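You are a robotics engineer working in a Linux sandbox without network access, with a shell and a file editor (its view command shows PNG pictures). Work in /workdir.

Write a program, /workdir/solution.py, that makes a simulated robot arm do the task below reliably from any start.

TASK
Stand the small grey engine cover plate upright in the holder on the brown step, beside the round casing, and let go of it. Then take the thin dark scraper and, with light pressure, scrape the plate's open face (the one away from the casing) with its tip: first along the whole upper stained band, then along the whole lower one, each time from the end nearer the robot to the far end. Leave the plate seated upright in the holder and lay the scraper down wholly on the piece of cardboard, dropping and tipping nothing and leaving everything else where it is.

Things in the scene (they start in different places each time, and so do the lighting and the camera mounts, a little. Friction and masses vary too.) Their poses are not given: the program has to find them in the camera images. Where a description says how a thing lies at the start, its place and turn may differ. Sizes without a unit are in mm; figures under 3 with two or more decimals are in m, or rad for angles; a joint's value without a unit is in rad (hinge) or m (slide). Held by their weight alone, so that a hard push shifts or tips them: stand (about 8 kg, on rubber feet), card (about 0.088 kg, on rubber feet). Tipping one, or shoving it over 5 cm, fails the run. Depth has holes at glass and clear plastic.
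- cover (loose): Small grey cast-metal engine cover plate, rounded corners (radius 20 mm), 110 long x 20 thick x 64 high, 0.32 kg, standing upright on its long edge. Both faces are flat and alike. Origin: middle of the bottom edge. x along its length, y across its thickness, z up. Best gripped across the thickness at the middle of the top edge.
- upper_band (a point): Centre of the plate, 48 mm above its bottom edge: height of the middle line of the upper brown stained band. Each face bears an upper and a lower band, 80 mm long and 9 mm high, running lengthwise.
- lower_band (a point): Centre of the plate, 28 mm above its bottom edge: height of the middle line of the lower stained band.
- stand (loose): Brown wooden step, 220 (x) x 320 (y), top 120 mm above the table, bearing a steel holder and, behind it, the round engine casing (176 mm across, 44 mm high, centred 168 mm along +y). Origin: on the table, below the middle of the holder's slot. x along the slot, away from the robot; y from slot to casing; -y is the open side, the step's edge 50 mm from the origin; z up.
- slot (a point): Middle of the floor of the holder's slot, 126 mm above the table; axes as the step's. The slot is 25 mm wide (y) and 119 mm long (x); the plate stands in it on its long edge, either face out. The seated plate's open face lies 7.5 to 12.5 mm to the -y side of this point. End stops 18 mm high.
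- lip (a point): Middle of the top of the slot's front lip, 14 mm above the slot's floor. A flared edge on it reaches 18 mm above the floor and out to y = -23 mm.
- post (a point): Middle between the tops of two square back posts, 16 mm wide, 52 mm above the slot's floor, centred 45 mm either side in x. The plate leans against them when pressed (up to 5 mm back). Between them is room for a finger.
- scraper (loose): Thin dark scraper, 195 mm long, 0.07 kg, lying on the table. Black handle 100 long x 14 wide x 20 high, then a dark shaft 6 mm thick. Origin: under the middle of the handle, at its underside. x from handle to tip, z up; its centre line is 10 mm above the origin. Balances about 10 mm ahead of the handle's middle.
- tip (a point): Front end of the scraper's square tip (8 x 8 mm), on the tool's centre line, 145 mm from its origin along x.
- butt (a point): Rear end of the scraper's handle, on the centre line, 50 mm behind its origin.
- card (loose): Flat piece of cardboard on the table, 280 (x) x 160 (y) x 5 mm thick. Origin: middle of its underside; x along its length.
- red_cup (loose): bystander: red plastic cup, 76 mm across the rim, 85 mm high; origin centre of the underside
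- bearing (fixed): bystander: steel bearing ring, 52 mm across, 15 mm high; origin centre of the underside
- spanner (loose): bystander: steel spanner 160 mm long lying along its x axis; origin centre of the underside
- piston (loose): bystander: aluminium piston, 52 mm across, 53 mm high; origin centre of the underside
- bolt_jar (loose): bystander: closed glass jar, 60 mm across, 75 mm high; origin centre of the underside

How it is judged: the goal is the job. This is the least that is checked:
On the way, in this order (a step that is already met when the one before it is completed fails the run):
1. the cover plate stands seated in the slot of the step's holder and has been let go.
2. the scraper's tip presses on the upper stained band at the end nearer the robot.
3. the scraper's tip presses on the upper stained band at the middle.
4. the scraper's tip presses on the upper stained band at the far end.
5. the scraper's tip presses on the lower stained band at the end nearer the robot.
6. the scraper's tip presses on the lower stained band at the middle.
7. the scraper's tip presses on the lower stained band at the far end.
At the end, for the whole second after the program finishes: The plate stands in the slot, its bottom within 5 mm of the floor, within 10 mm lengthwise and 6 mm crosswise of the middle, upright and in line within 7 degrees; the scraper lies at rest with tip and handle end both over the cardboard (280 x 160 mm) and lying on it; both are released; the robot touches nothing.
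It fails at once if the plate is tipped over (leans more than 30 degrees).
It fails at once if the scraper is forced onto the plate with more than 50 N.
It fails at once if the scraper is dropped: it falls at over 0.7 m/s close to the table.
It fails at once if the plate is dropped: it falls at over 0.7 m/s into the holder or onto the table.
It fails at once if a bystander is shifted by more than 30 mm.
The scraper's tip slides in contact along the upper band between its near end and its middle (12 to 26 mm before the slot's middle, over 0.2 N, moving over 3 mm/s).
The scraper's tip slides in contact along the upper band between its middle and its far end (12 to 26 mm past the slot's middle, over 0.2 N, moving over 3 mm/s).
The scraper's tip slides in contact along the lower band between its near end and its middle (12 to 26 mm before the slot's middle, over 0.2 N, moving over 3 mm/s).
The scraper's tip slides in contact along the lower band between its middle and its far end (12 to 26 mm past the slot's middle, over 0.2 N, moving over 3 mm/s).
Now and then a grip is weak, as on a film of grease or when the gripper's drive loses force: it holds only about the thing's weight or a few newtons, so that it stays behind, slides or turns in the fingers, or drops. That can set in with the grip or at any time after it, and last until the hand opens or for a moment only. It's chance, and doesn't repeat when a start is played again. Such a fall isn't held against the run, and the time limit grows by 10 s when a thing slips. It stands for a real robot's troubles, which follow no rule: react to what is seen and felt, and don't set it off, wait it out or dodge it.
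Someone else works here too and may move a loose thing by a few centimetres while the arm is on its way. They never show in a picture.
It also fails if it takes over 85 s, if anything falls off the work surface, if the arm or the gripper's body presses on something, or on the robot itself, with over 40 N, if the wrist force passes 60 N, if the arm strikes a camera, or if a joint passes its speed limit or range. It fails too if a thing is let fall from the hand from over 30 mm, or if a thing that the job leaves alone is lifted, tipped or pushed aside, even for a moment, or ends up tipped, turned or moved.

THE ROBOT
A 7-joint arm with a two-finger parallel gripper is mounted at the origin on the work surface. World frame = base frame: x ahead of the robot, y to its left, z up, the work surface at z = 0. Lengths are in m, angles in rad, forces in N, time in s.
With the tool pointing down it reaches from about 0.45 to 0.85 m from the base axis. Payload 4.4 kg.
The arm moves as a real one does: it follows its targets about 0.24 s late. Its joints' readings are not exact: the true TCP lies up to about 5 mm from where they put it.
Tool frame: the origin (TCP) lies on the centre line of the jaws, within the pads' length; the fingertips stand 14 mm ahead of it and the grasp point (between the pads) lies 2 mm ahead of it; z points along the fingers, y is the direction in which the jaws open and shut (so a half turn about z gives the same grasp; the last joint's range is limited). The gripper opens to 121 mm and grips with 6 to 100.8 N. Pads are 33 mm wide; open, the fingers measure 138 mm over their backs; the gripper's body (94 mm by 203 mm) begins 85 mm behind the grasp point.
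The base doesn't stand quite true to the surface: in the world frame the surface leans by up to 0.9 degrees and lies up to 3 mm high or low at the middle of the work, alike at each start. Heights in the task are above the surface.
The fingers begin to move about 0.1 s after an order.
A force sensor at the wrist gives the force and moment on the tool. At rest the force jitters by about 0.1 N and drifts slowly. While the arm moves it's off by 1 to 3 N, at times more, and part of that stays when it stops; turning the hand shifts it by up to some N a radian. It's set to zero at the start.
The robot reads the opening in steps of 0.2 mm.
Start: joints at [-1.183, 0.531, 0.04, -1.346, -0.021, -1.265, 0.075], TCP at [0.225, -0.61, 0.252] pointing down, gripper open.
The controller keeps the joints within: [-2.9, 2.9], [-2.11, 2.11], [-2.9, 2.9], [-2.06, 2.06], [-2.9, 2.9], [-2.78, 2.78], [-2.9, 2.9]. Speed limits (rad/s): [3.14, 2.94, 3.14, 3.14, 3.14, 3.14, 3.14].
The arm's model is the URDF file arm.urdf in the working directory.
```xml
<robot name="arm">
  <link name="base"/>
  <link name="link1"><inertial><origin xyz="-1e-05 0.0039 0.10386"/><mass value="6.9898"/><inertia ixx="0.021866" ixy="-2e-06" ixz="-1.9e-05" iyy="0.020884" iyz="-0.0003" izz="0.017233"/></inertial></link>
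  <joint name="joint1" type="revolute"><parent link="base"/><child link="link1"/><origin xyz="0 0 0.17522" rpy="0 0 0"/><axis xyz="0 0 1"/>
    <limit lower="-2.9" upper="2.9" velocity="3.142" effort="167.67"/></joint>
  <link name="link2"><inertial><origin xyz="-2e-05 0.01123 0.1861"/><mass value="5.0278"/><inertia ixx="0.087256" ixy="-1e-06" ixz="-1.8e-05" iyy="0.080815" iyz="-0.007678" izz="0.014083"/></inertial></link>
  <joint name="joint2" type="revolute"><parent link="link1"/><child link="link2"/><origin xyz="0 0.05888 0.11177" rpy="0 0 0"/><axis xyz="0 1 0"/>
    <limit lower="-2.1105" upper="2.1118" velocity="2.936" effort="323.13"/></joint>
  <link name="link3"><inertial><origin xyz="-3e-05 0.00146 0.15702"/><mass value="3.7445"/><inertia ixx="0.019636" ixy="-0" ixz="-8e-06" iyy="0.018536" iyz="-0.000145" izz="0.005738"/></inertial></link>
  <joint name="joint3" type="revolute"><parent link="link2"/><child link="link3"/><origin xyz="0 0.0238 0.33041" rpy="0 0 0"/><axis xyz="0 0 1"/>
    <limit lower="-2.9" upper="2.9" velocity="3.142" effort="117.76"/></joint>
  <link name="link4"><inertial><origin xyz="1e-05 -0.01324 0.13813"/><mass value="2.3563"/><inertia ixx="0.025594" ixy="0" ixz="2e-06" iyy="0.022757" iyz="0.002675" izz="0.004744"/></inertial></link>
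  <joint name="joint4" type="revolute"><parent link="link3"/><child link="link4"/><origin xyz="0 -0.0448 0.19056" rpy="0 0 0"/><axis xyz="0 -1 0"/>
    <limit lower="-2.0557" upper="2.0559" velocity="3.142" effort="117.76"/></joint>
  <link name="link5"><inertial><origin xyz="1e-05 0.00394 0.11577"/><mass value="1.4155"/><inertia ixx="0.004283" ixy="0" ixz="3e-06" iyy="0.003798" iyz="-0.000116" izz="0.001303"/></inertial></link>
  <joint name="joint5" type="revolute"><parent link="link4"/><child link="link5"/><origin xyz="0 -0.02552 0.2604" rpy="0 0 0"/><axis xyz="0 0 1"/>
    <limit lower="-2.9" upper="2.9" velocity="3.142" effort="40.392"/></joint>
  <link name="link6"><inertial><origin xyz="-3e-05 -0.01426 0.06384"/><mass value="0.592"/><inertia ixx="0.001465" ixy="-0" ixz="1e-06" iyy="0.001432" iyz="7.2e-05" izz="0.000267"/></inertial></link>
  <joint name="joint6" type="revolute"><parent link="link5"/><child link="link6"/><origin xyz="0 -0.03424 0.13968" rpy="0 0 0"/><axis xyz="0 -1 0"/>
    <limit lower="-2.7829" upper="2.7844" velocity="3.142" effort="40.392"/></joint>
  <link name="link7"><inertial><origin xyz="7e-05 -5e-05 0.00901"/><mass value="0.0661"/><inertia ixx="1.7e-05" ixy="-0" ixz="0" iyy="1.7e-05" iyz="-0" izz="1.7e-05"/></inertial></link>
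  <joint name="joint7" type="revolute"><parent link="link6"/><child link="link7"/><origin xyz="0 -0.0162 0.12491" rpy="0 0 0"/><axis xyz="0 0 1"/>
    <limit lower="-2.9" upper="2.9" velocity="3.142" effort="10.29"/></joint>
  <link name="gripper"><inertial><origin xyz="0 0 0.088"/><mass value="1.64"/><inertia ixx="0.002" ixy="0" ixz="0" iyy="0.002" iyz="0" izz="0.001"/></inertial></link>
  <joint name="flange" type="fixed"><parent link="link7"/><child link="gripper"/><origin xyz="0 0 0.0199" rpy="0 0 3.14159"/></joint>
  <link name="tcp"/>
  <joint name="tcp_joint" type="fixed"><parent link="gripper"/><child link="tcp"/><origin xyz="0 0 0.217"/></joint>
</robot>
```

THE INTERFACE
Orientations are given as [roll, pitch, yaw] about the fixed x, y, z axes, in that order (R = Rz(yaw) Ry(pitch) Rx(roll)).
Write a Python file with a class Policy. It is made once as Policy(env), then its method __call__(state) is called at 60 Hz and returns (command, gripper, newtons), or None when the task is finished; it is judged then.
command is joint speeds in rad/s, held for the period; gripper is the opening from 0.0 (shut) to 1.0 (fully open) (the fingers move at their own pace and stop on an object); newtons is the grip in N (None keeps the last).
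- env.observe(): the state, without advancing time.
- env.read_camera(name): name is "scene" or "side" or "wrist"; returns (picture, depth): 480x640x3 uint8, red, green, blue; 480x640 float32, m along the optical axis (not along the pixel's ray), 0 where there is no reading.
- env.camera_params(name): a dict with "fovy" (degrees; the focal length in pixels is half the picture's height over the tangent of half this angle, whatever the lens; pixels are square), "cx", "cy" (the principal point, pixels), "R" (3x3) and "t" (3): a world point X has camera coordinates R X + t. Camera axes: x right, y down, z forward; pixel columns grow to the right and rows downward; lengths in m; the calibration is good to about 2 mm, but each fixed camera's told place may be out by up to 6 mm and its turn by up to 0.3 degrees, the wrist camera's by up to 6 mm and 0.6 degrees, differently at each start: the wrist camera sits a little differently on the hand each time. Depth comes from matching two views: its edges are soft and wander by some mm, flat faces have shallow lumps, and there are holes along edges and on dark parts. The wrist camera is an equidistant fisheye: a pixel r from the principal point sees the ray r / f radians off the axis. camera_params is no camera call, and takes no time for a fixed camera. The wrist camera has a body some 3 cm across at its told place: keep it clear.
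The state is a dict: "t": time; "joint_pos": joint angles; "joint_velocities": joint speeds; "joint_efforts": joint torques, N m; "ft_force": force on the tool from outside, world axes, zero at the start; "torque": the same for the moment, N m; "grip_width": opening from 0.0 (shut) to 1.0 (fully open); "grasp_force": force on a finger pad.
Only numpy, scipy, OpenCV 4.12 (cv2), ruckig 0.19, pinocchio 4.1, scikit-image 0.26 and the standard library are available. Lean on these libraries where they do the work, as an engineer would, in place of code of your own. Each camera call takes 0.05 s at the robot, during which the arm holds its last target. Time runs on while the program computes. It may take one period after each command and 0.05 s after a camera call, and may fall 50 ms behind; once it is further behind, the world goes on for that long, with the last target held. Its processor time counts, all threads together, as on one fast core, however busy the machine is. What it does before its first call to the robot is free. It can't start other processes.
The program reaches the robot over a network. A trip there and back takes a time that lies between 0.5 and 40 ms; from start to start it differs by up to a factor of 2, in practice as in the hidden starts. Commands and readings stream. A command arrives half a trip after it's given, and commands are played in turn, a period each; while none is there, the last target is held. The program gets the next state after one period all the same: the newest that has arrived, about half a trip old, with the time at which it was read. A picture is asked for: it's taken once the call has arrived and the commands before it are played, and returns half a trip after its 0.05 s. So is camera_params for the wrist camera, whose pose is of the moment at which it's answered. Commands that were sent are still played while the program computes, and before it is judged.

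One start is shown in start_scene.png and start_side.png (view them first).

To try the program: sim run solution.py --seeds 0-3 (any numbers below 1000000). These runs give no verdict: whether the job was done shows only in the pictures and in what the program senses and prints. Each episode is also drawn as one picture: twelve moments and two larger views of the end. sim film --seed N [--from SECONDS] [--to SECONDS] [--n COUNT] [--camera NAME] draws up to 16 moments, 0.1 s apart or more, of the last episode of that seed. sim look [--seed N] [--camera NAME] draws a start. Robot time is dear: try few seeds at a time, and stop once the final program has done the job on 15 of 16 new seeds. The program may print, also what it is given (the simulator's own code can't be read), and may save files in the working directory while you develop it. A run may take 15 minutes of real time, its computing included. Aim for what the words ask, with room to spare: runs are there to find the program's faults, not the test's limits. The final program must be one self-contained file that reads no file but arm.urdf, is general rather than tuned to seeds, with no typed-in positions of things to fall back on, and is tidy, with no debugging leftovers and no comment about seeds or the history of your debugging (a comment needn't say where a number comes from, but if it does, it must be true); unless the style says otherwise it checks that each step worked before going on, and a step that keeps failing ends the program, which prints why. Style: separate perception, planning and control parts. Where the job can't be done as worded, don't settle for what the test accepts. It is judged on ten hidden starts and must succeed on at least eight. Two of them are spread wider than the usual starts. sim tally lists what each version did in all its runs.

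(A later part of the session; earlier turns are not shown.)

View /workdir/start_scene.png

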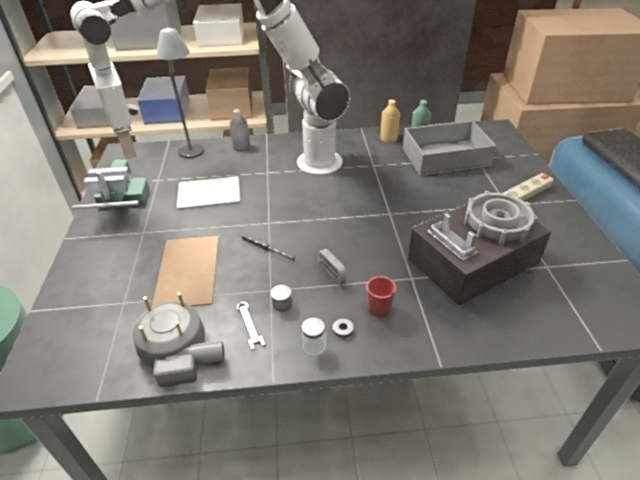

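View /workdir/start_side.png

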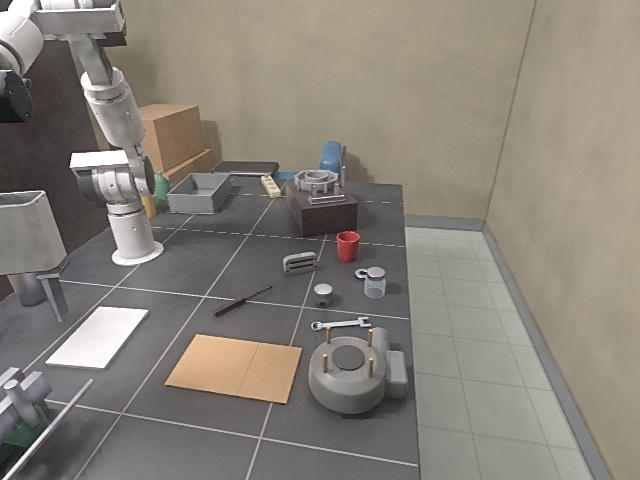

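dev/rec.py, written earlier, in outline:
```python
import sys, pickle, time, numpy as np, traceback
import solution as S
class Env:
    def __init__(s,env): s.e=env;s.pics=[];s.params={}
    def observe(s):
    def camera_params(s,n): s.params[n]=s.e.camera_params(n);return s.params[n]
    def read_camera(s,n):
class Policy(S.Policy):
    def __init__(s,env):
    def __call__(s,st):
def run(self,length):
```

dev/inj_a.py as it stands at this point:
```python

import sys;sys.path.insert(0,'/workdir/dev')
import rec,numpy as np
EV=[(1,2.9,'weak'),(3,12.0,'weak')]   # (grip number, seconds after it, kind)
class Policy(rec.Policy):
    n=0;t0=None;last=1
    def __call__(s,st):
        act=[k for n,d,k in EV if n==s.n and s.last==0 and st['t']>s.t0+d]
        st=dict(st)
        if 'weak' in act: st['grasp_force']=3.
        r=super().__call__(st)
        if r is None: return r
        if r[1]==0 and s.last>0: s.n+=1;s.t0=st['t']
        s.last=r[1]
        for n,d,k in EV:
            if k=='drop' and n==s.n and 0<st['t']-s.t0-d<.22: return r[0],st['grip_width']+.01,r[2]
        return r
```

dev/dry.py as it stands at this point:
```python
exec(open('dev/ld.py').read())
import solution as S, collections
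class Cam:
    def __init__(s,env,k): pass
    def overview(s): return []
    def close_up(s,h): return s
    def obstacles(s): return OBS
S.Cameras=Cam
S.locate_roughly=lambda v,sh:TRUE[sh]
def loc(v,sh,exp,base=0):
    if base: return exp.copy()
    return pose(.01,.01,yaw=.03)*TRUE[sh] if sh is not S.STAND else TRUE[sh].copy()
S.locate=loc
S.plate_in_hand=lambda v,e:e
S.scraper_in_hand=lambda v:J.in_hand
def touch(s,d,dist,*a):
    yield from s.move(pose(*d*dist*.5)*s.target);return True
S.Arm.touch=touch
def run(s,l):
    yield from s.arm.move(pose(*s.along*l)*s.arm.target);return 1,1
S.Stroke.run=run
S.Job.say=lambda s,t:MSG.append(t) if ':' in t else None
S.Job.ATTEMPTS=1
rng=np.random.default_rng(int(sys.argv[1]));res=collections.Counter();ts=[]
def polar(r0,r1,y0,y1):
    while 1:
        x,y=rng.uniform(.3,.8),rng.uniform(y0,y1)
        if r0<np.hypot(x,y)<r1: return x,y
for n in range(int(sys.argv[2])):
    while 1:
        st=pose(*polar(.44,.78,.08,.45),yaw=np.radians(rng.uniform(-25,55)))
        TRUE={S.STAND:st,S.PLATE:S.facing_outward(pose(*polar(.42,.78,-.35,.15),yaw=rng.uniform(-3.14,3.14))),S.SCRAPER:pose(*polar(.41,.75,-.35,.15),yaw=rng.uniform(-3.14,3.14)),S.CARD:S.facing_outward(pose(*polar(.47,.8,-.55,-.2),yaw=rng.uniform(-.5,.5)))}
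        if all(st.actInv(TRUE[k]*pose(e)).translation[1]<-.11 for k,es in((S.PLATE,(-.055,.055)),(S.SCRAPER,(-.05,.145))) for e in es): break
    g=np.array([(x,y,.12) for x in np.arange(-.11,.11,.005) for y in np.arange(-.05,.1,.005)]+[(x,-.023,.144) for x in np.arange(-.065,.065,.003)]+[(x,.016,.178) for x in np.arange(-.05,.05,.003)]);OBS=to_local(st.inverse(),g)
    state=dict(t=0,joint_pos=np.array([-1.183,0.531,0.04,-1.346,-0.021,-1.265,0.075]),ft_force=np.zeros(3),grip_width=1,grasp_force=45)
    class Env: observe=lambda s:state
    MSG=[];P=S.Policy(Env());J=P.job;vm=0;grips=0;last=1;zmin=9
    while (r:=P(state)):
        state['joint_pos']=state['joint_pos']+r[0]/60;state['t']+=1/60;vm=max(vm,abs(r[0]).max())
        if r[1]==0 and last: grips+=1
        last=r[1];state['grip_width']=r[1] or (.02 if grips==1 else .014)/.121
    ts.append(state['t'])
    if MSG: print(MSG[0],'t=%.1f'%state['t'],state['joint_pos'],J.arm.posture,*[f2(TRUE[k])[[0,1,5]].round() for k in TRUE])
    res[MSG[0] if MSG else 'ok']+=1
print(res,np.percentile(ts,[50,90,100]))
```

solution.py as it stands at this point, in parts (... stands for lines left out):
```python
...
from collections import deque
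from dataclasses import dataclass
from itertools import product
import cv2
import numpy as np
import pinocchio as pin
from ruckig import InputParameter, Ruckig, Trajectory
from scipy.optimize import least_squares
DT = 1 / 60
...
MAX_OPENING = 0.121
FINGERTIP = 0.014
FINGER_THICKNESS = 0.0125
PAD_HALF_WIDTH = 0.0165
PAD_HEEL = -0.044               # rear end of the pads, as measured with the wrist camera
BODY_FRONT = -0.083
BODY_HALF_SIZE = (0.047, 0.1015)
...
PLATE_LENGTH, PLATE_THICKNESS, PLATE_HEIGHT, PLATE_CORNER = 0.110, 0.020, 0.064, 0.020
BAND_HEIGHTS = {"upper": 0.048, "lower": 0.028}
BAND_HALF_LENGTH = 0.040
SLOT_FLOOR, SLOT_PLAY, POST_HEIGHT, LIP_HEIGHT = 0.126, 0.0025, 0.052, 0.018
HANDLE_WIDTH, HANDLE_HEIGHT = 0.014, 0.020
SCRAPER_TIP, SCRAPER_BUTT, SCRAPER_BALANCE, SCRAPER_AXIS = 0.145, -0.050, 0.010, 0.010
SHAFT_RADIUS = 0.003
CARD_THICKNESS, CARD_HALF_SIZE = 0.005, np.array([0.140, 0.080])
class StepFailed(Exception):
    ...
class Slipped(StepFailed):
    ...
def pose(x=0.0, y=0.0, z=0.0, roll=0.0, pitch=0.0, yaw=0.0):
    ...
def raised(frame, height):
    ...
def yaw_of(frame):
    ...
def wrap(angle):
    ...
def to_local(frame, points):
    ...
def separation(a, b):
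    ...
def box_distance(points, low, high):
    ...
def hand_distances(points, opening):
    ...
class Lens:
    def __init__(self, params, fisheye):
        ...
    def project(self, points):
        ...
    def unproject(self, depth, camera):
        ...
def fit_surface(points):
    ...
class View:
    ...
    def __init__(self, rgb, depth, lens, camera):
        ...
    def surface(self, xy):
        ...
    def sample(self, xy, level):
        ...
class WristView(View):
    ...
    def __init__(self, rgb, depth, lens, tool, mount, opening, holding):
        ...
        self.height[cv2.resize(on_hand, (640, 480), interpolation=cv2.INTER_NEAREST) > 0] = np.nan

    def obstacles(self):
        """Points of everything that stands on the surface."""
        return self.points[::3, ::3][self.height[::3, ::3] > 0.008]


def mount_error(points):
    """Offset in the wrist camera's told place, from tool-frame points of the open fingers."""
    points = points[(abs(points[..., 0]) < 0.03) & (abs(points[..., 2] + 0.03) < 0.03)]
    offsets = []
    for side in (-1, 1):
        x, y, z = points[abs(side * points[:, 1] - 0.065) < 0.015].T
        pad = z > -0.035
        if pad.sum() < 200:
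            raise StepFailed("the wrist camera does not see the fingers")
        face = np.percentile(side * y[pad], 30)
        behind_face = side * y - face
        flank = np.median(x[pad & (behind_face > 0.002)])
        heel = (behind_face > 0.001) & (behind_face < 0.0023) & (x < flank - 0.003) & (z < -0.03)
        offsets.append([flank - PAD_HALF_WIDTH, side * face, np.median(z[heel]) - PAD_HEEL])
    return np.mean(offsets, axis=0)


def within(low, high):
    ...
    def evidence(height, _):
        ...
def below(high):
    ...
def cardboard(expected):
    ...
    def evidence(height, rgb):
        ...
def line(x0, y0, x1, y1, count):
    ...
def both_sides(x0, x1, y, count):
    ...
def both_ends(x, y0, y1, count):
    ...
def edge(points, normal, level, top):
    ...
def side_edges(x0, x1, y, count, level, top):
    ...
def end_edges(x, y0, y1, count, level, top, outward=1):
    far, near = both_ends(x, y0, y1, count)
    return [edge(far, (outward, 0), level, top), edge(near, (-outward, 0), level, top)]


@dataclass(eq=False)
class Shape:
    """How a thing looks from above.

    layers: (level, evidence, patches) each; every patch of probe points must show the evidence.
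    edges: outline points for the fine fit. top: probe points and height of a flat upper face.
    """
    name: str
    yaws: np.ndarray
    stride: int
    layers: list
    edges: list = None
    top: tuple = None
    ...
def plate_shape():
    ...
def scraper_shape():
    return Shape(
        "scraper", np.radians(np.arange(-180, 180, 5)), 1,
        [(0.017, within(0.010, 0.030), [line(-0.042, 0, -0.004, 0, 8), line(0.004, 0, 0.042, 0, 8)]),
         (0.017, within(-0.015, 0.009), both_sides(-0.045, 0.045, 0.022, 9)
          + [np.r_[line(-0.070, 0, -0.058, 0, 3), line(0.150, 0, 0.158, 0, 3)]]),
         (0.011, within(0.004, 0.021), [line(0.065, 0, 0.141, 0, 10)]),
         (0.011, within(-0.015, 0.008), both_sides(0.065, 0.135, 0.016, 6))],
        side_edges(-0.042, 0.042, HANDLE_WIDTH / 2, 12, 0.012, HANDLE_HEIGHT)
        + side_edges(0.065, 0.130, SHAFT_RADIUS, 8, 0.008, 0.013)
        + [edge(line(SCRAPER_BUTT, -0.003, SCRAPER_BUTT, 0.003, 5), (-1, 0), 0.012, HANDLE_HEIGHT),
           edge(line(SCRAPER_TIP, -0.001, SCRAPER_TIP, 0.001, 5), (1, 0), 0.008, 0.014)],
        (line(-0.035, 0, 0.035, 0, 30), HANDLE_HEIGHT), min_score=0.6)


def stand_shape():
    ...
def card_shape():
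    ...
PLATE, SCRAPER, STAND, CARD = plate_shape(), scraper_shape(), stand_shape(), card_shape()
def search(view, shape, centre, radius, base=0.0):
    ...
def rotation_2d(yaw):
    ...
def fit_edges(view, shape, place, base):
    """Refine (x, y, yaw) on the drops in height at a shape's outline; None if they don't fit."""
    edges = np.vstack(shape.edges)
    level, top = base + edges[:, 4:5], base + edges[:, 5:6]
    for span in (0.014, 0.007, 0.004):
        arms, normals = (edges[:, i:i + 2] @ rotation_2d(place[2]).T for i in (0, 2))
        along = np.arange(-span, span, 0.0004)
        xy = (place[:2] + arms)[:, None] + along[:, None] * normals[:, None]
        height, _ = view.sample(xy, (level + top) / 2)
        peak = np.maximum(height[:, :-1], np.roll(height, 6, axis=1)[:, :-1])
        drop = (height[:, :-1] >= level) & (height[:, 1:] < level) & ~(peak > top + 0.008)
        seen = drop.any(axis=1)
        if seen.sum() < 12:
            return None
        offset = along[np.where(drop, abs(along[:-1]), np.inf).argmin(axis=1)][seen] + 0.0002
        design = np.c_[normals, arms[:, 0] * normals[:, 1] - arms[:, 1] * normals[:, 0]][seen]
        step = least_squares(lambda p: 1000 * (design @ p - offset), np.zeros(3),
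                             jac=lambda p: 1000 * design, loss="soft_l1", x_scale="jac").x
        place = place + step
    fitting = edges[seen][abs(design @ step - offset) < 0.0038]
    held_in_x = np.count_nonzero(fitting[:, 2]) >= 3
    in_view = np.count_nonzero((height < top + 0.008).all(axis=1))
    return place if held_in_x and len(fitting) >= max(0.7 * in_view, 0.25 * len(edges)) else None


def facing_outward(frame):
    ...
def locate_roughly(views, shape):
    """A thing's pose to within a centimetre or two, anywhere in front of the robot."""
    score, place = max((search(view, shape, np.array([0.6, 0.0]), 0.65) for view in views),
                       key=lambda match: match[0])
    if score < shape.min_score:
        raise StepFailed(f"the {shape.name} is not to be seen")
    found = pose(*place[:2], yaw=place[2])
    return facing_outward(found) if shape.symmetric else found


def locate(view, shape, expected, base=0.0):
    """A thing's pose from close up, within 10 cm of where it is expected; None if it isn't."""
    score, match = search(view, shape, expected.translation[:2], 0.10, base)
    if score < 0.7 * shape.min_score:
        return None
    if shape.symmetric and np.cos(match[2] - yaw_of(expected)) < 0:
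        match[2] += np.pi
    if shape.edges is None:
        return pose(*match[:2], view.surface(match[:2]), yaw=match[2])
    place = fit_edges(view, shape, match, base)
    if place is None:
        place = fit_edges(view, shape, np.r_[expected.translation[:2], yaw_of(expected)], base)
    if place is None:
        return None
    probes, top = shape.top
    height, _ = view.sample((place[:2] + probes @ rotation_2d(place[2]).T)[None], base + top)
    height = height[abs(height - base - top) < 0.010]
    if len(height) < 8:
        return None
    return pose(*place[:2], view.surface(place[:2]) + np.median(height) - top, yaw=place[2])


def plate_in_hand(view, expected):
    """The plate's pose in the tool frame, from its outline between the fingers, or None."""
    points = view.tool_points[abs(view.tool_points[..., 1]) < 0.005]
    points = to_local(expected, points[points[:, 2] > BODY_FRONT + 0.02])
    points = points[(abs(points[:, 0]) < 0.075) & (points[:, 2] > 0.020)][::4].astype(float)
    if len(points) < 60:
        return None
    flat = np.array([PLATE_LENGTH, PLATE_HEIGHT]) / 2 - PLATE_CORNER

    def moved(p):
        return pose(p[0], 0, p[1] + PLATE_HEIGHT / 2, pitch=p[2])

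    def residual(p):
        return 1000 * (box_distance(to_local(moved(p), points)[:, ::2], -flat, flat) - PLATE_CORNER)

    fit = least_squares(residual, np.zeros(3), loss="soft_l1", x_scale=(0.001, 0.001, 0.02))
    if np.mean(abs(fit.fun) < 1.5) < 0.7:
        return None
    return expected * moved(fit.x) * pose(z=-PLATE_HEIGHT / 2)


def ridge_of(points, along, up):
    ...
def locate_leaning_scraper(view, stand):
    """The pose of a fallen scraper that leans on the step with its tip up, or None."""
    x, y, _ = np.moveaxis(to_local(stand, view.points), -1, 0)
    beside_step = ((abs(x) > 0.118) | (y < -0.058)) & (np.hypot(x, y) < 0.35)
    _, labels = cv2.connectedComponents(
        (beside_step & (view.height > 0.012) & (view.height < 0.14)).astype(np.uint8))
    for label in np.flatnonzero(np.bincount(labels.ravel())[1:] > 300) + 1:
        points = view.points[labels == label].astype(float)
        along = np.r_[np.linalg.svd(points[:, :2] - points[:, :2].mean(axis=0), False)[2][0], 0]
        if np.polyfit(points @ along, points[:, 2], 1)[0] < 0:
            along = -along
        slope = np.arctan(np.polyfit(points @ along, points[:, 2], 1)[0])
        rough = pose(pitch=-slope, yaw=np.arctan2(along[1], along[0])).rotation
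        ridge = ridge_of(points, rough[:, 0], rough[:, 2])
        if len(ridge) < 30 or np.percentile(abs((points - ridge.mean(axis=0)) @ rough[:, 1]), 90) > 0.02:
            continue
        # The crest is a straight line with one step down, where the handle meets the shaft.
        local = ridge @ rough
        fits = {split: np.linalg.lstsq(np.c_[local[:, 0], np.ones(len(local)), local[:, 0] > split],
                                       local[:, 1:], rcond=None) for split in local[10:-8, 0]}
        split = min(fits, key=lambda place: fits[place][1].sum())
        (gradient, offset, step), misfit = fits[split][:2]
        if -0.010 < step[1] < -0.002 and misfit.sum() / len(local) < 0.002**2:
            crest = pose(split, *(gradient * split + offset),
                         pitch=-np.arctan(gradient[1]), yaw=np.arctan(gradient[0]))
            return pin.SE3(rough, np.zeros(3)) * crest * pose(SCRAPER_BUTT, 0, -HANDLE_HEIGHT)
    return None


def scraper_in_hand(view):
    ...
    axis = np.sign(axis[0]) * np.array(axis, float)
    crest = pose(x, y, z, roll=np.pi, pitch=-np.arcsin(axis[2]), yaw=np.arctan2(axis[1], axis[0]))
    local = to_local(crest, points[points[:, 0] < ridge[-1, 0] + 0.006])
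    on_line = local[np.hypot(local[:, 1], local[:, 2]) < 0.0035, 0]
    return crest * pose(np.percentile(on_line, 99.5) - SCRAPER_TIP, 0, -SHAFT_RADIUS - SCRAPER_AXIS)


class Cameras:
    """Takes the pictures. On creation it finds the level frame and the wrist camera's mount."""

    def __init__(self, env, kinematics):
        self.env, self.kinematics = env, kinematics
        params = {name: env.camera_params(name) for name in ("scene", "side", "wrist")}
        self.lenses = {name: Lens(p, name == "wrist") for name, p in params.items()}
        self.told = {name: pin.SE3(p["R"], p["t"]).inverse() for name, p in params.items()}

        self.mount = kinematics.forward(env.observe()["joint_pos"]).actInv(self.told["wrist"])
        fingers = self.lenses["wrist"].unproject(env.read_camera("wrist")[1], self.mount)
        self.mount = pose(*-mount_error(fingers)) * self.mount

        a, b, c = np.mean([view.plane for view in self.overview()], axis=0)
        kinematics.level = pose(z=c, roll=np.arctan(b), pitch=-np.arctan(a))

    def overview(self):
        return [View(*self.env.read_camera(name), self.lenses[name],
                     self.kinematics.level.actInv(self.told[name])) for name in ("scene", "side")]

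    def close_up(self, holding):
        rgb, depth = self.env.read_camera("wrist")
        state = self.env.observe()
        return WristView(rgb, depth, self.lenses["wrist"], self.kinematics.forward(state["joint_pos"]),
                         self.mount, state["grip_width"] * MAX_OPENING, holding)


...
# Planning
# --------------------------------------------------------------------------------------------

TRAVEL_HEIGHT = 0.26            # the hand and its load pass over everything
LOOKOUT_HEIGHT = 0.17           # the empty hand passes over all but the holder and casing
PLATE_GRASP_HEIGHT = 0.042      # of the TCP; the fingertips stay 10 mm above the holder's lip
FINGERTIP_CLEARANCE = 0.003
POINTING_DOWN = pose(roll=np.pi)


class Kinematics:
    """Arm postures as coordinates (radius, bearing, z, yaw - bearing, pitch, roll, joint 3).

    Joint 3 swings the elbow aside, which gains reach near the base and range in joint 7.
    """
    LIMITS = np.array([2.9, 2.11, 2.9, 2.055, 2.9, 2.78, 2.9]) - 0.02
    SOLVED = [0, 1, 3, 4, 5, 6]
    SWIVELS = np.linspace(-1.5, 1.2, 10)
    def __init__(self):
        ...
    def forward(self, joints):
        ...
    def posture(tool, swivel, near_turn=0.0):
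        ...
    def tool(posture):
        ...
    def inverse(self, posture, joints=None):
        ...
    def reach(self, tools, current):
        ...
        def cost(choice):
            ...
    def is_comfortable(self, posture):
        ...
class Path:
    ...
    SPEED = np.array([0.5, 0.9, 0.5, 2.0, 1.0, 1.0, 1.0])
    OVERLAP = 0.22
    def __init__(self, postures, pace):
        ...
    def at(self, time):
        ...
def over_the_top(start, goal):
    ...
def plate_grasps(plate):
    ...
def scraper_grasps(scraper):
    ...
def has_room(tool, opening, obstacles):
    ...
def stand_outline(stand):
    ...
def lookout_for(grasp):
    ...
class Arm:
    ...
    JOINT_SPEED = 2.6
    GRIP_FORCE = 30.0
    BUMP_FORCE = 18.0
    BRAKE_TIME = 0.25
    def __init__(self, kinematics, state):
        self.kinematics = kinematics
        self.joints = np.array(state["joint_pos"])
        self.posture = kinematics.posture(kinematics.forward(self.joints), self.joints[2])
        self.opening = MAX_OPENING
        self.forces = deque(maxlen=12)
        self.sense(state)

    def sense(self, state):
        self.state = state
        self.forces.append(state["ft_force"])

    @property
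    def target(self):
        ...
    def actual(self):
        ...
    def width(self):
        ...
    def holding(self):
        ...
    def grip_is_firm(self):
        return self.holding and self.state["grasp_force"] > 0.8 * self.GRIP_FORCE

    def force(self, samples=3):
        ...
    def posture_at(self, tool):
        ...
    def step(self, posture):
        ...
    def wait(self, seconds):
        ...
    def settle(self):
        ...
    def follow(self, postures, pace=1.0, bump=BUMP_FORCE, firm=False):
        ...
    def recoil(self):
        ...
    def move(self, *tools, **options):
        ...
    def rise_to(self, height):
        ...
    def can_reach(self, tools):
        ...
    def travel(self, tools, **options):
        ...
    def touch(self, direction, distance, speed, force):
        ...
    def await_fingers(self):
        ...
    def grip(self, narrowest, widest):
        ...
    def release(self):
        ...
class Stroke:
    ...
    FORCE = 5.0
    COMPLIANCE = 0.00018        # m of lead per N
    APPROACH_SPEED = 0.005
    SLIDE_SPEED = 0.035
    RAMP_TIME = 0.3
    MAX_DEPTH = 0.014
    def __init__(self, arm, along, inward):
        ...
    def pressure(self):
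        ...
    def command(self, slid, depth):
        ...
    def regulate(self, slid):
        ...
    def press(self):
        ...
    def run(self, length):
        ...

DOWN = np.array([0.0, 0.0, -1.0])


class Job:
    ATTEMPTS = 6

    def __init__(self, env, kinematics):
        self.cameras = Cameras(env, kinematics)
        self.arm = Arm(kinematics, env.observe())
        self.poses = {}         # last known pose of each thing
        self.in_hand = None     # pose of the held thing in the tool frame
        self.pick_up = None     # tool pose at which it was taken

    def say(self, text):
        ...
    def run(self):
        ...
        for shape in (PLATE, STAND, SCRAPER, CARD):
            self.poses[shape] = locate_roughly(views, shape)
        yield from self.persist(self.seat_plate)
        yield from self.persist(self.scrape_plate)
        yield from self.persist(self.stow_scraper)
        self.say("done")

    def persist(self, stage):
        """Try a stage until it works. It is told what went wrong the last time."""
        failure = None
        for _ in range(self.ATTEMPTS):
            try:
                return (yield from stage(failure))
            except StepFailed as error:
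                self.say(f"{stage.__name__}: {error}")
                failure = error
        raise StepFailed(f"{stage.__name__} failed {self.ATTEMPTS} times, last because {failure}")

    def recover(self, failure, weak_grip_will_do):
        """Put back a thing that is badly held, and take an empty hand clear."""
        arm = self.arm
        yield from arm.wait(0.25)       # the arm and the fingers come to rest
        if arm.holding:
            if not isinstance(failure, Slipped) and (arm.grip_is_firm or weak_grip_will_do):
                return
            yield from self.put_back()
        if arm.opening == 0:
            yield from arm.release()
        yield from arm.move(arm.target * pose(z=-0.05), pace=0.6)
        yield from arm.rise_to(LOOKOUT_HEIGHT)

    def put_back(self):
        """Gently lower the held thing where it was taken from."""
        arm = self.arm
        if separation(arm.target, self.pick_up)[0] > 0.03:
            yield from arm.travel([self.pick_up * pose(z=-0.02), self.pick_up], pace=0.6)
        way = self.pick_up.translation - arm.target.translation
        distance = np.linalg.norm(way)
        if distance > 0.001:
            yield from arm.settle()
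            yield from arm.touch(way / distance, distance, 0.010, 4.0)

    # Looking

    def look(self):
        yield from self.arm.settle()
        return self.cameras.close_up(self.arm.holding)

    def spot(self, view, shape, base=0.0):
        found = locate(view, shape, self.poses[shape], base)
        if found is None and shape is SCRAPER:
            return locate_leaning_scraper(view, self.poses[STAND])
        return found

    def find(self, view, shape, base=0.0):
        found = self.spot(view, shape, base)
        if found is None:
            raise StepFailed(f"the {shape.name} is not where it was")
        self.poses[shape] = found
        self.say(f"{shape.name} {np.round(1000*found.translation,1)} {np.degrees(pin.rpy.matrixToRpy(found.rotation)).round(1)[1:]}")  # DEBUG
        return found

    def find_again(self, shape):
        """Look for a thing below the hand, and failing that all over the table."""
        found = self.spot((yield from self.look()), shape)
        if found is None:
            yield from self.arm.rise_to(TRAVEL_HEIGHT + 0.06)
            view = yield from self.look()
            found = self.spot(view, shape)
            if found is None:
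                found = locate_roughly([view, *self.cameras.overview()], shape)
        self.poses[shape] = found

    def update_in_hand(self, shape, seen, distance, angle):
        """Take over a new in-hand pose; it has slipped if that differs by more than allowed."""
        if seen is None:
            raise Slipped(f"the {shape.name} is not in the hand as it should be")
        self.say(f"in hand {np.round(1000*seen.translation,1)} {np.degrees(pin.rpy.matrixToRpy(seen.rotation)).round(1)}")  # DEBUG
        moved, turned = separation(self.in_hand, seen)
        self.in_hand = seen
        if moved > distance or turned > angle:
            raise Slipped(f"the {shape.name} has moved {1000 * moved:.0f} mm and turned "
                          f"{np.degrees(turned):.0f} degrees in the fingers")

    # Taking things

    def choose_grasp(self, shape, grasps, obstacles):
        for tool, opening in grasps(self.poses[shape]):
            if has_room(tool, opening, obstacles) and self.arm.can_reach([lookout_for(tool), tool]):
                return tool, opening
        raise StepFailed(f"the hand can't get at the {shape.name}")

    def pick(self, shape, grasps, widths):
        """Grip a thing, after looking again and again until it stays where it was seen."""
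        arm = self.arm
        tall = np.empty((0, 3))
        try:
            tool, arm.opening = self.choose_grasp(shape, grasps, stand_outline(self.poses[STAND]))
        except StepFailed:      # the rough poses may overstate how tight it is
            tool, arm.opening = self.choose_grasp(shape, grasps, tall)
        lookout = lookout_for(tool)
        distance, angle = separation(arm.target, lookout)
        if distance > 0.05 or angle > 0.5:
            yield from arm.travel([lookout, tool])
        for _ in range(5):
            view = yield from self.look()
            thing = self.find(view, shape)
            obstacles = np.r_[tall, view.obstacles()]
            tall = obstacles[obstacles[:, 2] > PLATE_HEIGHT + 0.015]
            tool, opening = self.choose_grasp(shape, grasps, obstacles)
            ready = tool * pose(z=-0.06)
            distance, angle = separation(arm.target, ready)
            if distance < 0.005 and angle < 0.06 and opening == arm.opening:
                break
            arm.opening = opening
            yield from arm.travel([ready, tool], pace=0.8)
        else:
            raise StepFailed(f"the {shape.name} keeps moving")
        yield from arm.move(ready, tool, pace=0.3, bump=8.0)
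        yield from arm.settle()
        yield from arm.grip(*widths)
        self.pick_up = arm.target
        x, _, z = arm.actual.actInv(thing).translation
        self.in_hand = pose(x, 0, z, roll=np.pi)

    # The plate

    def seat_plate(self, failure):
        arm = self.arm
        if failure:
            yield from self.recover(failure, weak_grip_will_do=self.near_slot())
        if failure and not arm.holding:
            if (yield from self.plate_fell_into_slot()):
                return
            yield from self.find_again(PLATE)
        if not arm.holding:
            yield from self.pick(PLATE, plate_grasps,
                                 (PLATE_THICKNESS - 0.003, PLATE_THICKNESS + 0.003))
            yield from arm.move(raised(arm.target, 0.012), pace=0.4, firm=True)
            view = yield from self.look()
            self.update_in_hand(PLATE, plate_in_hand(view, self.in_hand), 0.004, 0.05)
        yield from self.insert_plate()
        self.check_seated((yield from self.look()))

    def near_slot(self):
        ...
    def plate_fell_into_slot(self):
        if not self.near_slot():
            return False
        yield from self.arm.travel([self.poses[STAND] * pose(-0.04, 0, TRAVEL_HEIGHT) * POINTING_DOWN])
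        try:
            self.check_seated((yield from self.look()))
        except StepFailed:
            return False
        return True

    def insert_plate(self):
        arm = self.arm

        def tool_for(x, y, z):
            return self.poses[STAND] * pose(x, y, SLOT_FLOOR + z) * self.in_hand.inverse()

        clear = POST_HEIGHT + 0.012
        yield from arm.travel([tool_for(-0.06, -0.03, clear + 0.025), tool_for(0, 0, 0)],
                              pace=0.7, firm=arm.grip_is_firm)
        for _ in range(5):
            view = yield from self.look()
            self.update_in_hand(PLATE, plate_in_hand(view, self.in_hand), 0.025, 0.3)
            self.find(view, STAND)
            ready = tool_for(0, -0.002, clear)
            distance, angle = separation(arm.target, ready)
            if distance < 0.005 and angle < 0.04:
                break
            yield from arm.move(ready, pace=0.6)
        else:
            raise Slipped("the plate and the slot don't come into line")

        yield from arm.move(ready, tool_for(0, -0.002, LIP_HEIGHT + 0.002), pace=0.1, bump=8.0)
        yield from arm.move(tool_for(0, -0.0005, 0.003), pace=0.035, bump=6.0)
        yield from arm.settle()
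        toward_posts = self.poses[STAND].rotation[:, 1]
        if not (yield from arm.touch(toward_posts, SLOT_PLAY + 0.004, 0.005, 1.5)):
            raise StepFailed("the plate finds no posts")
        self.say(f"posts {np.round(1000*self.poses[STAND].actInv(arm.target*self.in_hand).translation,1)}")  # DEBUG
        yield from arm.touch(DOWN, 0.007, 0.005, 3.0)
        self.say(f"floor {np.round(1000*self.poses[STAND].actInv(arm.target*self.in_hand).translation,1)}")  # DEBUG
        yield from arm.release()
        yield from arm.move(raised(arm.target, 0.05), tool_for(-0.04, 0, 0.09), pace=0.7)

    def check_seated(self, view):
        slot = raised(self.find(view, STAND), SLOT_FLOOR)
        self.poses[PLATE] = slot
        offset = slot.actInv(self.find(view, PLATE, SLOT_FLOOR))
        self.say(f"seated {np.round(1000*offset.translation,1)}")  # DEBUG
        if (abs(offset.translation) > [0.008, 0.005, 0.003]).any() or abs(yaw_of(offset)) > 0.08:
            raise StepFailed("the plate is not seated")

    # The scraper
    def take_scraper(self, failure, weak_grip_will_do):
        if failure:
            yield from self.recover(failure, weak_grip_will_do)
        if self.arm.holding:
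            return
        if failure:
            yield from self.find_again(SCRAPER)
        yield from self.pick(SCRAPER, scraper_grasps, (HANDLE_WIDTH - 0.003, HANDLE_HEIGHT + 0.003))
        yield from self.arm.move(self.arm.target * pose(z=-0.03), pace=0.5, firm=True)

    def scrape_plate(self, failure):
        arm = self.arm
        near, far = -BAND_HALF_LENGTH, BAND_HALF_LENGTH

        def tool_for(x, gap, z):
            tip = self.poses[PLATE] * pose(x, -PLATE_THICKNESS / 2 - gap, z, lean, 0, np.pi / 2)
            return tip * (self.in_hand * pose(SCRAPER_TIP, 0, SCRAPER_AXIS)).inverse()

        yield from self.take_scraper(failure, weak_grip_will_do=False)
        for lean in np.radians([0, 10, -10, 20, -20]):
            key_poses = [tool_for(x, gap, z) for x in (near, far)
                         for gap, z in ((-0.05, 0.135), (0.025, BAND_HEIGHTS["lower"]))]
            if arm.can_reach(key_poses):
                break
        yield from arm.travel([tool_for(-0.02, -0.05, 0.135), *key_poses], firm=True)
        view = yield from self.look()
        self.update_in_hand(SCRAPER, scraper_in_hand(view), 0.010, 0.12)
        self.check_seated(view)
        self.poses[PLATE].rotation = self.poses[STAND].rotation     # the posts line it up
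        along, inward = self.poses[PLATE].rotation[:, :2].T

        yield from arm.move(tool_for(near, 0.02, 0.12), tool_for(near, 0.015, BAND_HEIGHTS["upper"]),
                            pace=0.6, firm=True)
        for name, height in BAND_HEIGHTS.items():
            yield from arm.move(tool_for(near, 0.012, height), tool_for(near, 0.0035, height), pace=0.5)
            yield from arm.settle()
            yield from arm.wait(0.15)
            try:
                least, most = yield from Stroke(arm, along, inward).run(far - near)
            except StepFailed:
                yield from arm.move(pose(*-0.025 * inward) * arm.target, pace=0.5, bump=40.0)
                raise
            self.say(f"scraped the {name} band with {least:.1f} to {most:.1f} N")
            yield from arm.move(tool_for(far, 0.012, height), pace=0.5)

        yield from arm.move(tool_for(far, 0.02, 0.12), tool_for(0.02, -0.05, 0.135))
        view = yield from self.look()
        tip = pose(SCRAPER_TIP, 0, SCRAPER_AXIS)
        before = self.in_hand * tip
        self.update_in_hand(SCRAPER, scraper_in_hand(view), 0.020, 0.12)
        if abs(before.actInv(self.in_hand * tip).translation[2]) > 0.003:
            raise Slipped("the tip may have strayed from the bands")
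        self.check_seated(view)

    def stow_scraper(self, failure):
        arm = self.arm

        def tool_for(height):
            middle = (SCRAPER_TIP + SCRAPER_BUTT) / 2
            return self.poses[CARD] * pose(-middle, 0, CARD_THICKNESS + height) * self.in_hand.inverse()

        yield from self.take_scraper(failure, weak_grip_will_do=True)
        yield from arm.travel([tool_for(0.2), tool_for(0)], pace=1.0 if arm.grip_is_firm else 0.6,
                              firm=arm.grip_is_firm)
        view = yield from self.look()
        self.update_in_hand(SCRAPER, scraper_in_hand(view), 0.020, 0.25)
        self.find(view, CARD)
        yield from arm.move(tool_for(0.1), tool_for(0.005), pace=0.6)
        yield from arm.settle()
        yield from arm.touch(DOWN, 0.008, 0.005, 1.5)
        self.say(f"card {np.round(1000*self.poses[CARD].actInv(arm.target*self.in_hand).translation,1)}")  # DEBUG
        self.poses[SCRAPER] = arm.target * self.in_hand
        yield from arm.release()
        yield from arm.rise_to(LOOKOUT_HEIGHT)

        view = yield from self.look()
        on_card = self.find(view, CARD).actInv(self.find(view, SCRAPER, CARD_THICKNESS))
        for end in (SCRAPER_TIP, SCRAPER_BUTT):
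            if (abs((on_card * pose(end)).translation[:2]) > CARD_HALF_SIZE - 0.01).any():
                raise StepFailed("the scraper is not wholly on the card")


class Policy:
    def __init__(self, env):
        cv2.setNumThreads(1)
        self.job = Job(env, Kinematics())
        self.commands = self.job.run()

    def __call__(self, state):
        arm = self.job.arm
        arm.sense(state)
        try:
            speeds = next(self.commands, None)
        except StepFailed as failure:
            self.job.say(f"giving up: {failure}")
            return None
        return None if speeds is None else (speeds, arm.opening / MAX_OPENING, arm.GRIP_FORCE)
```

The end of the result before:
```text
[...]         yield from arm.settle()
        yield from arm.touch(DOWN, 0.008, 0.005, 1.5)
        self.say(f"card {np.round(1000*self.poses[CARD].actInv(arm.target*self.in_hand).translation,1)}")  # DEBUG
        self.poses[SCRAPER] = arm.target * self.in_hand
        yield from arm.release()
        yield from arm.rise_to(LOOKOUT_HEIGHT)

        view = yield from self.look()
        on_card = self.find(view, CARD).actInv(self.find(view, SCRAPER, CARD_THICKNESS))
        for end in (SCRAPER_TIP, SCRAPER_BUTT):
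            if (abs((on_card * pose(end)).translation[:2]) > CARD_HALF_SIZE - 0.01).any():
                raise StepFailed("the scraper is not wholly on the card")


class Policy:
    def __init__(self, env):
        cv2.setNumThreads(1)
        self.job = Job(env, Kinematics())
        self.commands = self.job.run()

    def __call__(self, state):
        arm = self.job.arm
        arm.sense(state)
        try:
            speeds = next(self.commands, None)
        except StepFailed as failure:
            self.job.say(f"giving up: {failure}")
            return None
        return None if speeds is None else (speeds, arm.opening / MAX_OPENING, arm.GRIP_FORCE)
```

```bash
cd /workdir; cp solution.py dev/solution_v1.py; python3 - <<'E'
s=open('solution.py').read()
def rep(a,b):
    global s
    assert s.count(a)>=1,a
    s=s.replace(a,b)
def between(a,b,new):
    global s
    i=s.index(a);j=s.index(b,i);s=s[:i]+new+s[j:]
s=''.join(l for l in s.splitlines(True) if '# DEBUG' not in l)
rep("if -0.010 < step[1] < -0.002","if -0.014 < step[1] < -0.002")
rep("0.8 * self.GRIP_FORCE","0.9 * self.GRIP_FORCE")
# scraper: may lie on its side, height from what it lies on
rep("HANDLE_WIDTH / 2, 12, 0.012, HANDLE_HEIGHT)","HANDLE_WIDTH / 2, 12, 0.010, HANDLE_HEIGHT)")
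rep("SHAFT_RADIUS, 8, 0.008, 0.013)","SHAFT_RADIUS, 8, 0.007, 0.013)")
rep("(-1, 0), 0.012, HANDLE_HEIGHT)","(-1, 0), 0.010, HANDLE_HEIGHT)")
rep("(1, 0), 0.008, 0.014)","(1, 0), 0.007, 0.014)")
rep("(line(-0.035, 0, 0.035, 0, 30), HANDLE_HEIGHT), min_score","(np.vstack(both_sides(-0.015, 0.045, 0.022, 25)), 0.0), min_score")
rep('''    edges: outline points for the fine fit. top: probe points and height of a flat upper face.
''','''    edges: outline points for the fine fit.
    datum: probe points on a level face, on or beside the thing, and that face's height.
''')
rep("    top: tuple = None","    datum: tuple = None")
between("    probes, top = shape.top","def plate_in_hand",'''    probes, level = shape.datum
    height, _ = view.sample((place[:2] + probes @ rotation_2d(place[2]).T)[None], base + level)
    height = height[abs(height - base - level) < 0.010]
    if len(height) < 8:
        return None
    z = view.surface(place[:2]) + np.percentile(height, 70) - level
    return pose(*place[:2], z, yaw=place[2])


''')
rep('''anywhere in front of the robot."""''','''anywhere in front of the robot, or None."""''')
rep('''        raise StepFailed(f"the {shape.name} is not to be seen")
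    found = pose''','''        return None
    found = pose''')
rep("def mount_error",'''def level_frame(views):
    """The frame that lies on the work surface as the views see it."""
    a, b, c = np.mean([view.plane for view in views], axis=0)
    return pose(z=c, roll=np.arctan(b), pitch=-np.arctan(a))


def mount_error''')
between("class Cameras:","    def overview",'''class Cameras:
    """Takes the pictures."""

    def __init__(self, env, kinematics):
        self.env, self.kinematics = env, kinematics
        params = {name: env.camera_params(name) for name in ("scene", "side", "wrist")}
        self.lenses = {name: Lens(p, name == "wrist") for name, p in params.items()}
        self.told = {name: pin.SE3(p["R"], p["t"]).inverse() for name, p in params.items()}
        self.mount = kinematics.forward(env.observe()["joint_pos"]).actInv(self.told["wrist"])

    def calibrate_mount(self):
        """Correct the wrist camera's place on the hand. The fingers must be fully open."""
        points = self.lenses["wrist"].unproject(self.env.read_camera("wrist")[1], self.mount)
        self.mount = pose(*-mount_error(points)) * self.mount

''')
rep('''        return WristView(rgb, depth, self.lenses["wrist"], self.kinematics.forward(state["joint_pos"]),
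                         self.mount, state["grip_width"] * MAX_OPENING, holding)
''','''        tool, opening = self.kinematics.forward(state["joint_pos"]), state["grip_width"] * MAX_OPENING
        return WristView(rgb, depth, self.lenses["wrist"], tool, self.mount, opening, holding)
''')
rep('''        self.posture = kinematics.posture(kinematics.forward(self.joints), self.joints[2])
''','''        self.set_level(kinematics.level)
''')
rep('''    def sense(self, state):''','''    def set_level(self, level):
        self.kinematics.level = level
        self.posture = self.kinematics.posture(self.kinematics.forward(self.joints), self.joints[2])

    def sense(self, state):''')
between("    def __init__(self, env, kinematics):\n        self.cameras","    def persist",'''    def __init__(self, env):
        kinematics = Kinematics()
        self.cameras = Cameras(env, kinematics)
        self.arm = Arm(kinematics, env.observe())
        self.poses = {}         # last known pose of each thing; None if it has not been seen
        self.in_hand = None     # pose of the held thing in the tool frame
        self.pick_up = None     # tool pose at which it was taken
        self.first_depth = 0.0  # how far ahead of the TCP its underside was then

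    def say(self, text):
        print(f"{self.arm.state['t']:5.1f} s  {text}")

    def run(self):
        self.cameras.calibrate_mount()
        views = self.cameras.overview()
        self.arm.set_level(level_frame(views))
        self.poses = {shape: locate_roughly(views, shape) for shape in (PLATE, STAND, SCRAPER, CARD)}
        for stage in (self.seat_plate, self.scrape_plate, self.stow_scraper):
            yield from self.persist(stage)
        self.say("done")

''')
rep('''        yield from arm.move(arm.target * pose(z=-0.05), pace=0.6)
        yield from arm.rise_to(LOOKOUT_HEIGHT)
''','''        if arm.target.translation[2] < TRAVEL_HEIGHT - 0.03:
            yield from arm.move(arm.target * pose(z=-0.05), pace=0.6)
        yield from arm.rise_to(LOOKOUT_HEIGHT)
''')
rep('''        if separation(arm.target, self.pick_up)[0] > 0.03:
            yield from arm.travel([self.pick_up * pose(z=-0.02), self.pick_up], pace=0.6)
''','''        clearance = 0.015 + max(self.in_hand.translation[2] - self.first_depth, 0)
        if separation(arm.target, self.pick_up)[0] > clearance + 0.01:
            yield from arm.travel([self.pick_up * pose(z=-clearance), self.pick_up], pace=0.6)
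''')
rep('''        x, _, z = arm.actual.actInv(thing).translation
        self.in_hand = pose(x, 0, z, roll=np.pi)
''','''        x, _, self.first_depth = arm.actual.actInv(thing).translation
        self.in_hand = pose(x, 0, self.first_depth, roll=np.pi)
''')
between("    def spot(self","    def find(self",'''    def spot(self, view, shape, base=0.0):
        """A thing's exact pose near its last known one, or None."""
        expected = self.poses[shape]
        found = None if expected is None else locate(view, shape, expected, base)
        if found is None and shape is SCRAPER:
            return locate_leaning_scraper(view, self.poses[STAND])
        return found

''')
between("    def find_again","    def update_in_hand",'''    def look_for(self, shape):
        """Search for a thing from where the hand is, from higher up, then from mid-table."""
        here = self.arm.target
        for viewpoint in (here, raised(here, SURVEY.translation[2] - here.translation[2]), SURVEY):
            if viewpoint is not here:
                if not self.arm.can_reach([viewpoint]):
                    continue
                yield from self.arm.travel([viewpoint])
            view = yield from self.look()
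            found = self.spot(view, shape)
            if found is None and viewpoint is not here:
                found = locate_roughly([view, *self.cameras.overview()], shape)
            if found is not None:
                self.poses[shape] = found
                return
        raise StepFailed(f"the {shape.name} is not to be seen")

''')
rep("POINTING_DOWN = pose(roll=np.pi)\n","POINTING_DOWN = pose(roll=np.pi)\nSURVEY = pose(0.55, 0.0, 0.32) * POINTING_DOWN     # overlooks the whole of the arm's reach\n")
rep("# overlooks the whole of the arm's reach","# a viewpoint over the middle of the reach")
between("    def seat_plate(self","            yield from self.pick(PLATE",'''    def seat_plate(self, failure):
        arm = self.arm
        if self.poses[STAND] is None:
            yield from self.look_for(STAND)
        if failure:
            yield from self.recover(failure, weak_grip_will_do=self.near_slot())
        if not arm.holding:
            if failure and (yield from self.plate_fell_into_slot()):
                return
            if failure or self.poses[PLATE] is None:
                yield from self.look_for(PLATE)
''')
rep('''        self.check_seated((yield from self.look()))

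    def near_slot''','''        x, y, z = 1000 * self.check_seated((yield from self.look()))
        self.say(f"seated the plate, {x:.1f} mm along, {y:.1f} mm across and {z:.1f} mm up the slot")

    def near_slot''')
rep('''    def check_seated(self, view):
''','''    def check_seated(self, view):
        """Updates the poses of step and plate; returns the plate's offset from the slot's middle."""
''')
rep('''            raise StepFailed("the plate is not seated")
''','''            raise StepFailed("the plate is not seated")
        return offset.translation.copy()
''')
rep('''        if failure:
            yield from self.find_again(SCRAPER)''','''        if failure or self.poses[SCRAPER] is None:
            yield from self.look_for(SCRAPER)''')
between("    def scrape_plate(self","    def stow_scraper",'''    def scrape_plate(self, failure):
        arm = self.arm
        near, far = -BAND_HALF_LENGTH, BAND_HALF_LENGTH
        tip_in_scraper = pose(SCRAPER_TIP, 0, SCRAPER_AXIS)
        overhead = (-0.05, 0.135)   # gap and height at which the camera sees both tip and plate

        def tool_for(x, gap, z):
            """The tool pose that puts the tip a gap away from a place on the plate's open face."""
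            tip = self.poses[PLATE] * pose(x, -PLATE_THICKNESS / 2 - gap, z, lean, 0, np.pi / 2)
            return tip * (self.in_hand * tip_in_scraper).inverse()

        yield from self.take_scraper(failure, weak_grip_will_do=False)
        for lean in np.radians([0, 10, -10, 20, -20]):
            extremes = [tool_for(x, *place) for x in (near, far)
                        for place in (overhead, (0.025, BAND_HEIGHTS["lower"]))]
            if arm.can_reach(extremes):
                break
        yield from arm.travel([tool_for(near / 2, *overhead), *extremes], firm=True)
        view = yield from self.look()
        self.update_in_hand(SCRAPER, scraper_in_hand(view), 0.010, 0.12)
        self.check_seated(view)
        self.poses[PLATE].rotation = self.poses[STAND].rotation     # the posts line it up
        along, inward = self.poses[PLATE].rotation[:, :2].T
        tip_before = self.in_hand * tip_in_scraper

        yield from arm.move(tool_for(near, 0.02, 0.12), tool_for(near, 0.015, BAND_HEIGHTS["upper"]),
                            pace=0.6, firm=True)
        for name, height in BAND_HEIGHTS.items():
            yield from arm.move(tool_for(near, 0.012, height), tool_for(near, 0.0035, height), pace=0.5)
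            yield from arm.settle()
            yield from arm.wait(0.15)
            try:
                least, most = yield from Stroke(arm, along, inward).run(far - near)
            except StepFailed:
                yield from arm.move(pose(*-0.025 * inward) * arm.target, pace=0.5, bump=40.0)
                raise
            self.say(f"scraped the {name} band with {least:.1f} to {most:.1f} N")
            yield from arm.move(tool_for(far, 0.012, height), pace=0.5)

        yield from arm.move(tool_for(far, 0.02, 0.12), tool_for(far / 2, *overhead))
        view = yield from self.look()
        self.update_in_hand(SCRAPER, scraper_in_hand(view), 0.020, 0.12)
        if abs(tip_before.actInv(self.in_hand * tip_in_scraper).translation[2]) > 0.003:
            raise Slipped("the tip may have strayed from the bands")
        self.check_seated(view)

''')
rep('''        yield from self.take_scraper(failure, weak_grip_will_do=True)
''','''        yield from self.take_scraper(failure, weak_grip_will_do=True)
        if self.poses[CARD] is None:
            yield from self.look_for(CARD)
''')
rep("arm.touch(DOWN, 0.008, 0.005, 1.5)","arm.touch(DOWN, 0.011, 0.005, 1.5)")
between("        for end in (SCRAPER_TIP, SCRAPER_BUTT):","class Policy",'''        ends = [(on_card * pose(x)).translation[:2] for x in (SCRAPER_TIP, SCRAPER_BUTT)]
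        margin = np.min(CARD_HALF_SIZE - np.abs(ends))
        if margin < 0.01:
            raise StepFailed("the scraper is not wholly on the card")
        self.say(f"laid the scraper on the card, {1000 * margin:.0f} mm within its edges")


''')
rep("Job(env, Kinematics())","Job(env)")
rep('''        """Grip a thing, after''','''        """Grip a thing, after''')
rep('''    def choose_grasp(self, shape, grasps, obstacles):
''','''    def choose_grasp(self, shape, grasps, obstacles):
        """The best (tool pose, opening) that has room and is within reach."""
''')
rep('''    def insert_plate(self):
        arm = self.arm

        def tool_for(x, y, z):
''','''    def insert_plate(self):
        """Line the plate up by sight, lower it, feel for the posts and the floor, and let go."""
        arm = self.arm

        def tool_for(x, y, z):
            """The tool pose that puts the plate's origin at an offset from the slot's middle."""
''')
open('solution.py','w').write(s)
E
awk 'length>105{print FILENAME":"FNR": "length}' solution.py
sed -i 's/^    def overview(s): return \[\]/    def overview(s): return []\n    def calibrate_mount(s): pass/; s/^S.Cameras=Cam/S.Cameras=Cam;S.level_frame=lambda v:pose()/' dev/dry.py
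OMP_NUM_THREADS=1 python3 dev/dry.py 7 25
cat > dev/inj_c.py <<'E'
import sys;sys.path.insert(0,'/workdir/dev')
import rec,numpy as np
S=rec.S
_lr=S.locate_roughly;seen=set()
def lr(v,sh):
    if sh in(S.SCRAPER,S.CARD) and sh not in seen: seen.add(sh);return None
    return _lr(v,sh)
S.locate_roughly=lr
_t=S.Job.take_scraper;done=[]
def take(s,*a,**k):
    yield from _t(s,*a,**k)
    if not done:
        done.append(1);arm=s.arm
        yield from arm.move(S.raised(s.pick_up,.05))
        T=next(T for T in (S.raised(s.pick_up,.018)*S.pose(roll=r) for r in(.95,-.95)) if (T.rotation[1,2]>0))
        yield from arm.move(T,pace=.5);yield from arm.settle();yield from arm.release()
        raise S.StepFailed('laid on its side')
S.Job.take_scraper=take
Policy=rec.Policy
E
sim run dev/inj_c.py --seeds 7
```

```text
Counter({'ok': 25}) [32.82 33.88 34.92]
seed 7: ran (57.28 s, 0.81 s of it while the program computed)
  peaks (forces smoothed over 0.04 s; joint_speed as a share of its limit): {'wrist_N': 5.62, 'joint_speed': 0.43}
  printed:
     18.3 s  seated the plate, 0.8 mm along, 1.9 mm across and -0.5 mm up the slot
     28.3 s  scrape_plate: the path leaves the arm's reach
       tip centre above plate bottom: 48.9 mm
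     37.9 s  scraped the upper band with 2.6 to 5.8 N
       tip centre above plate bottom: 28.7 mm
     44.3 s  scraped the lower band with 2.7 to 5.5 N
     55.6 s  laid the scraper on the card, 33 mm within its edges
     55.6 s  done
    data/run_18590297.pkl
seed 7 drawn, picture: /workdir/pics/film_36_7.png
1 run
```

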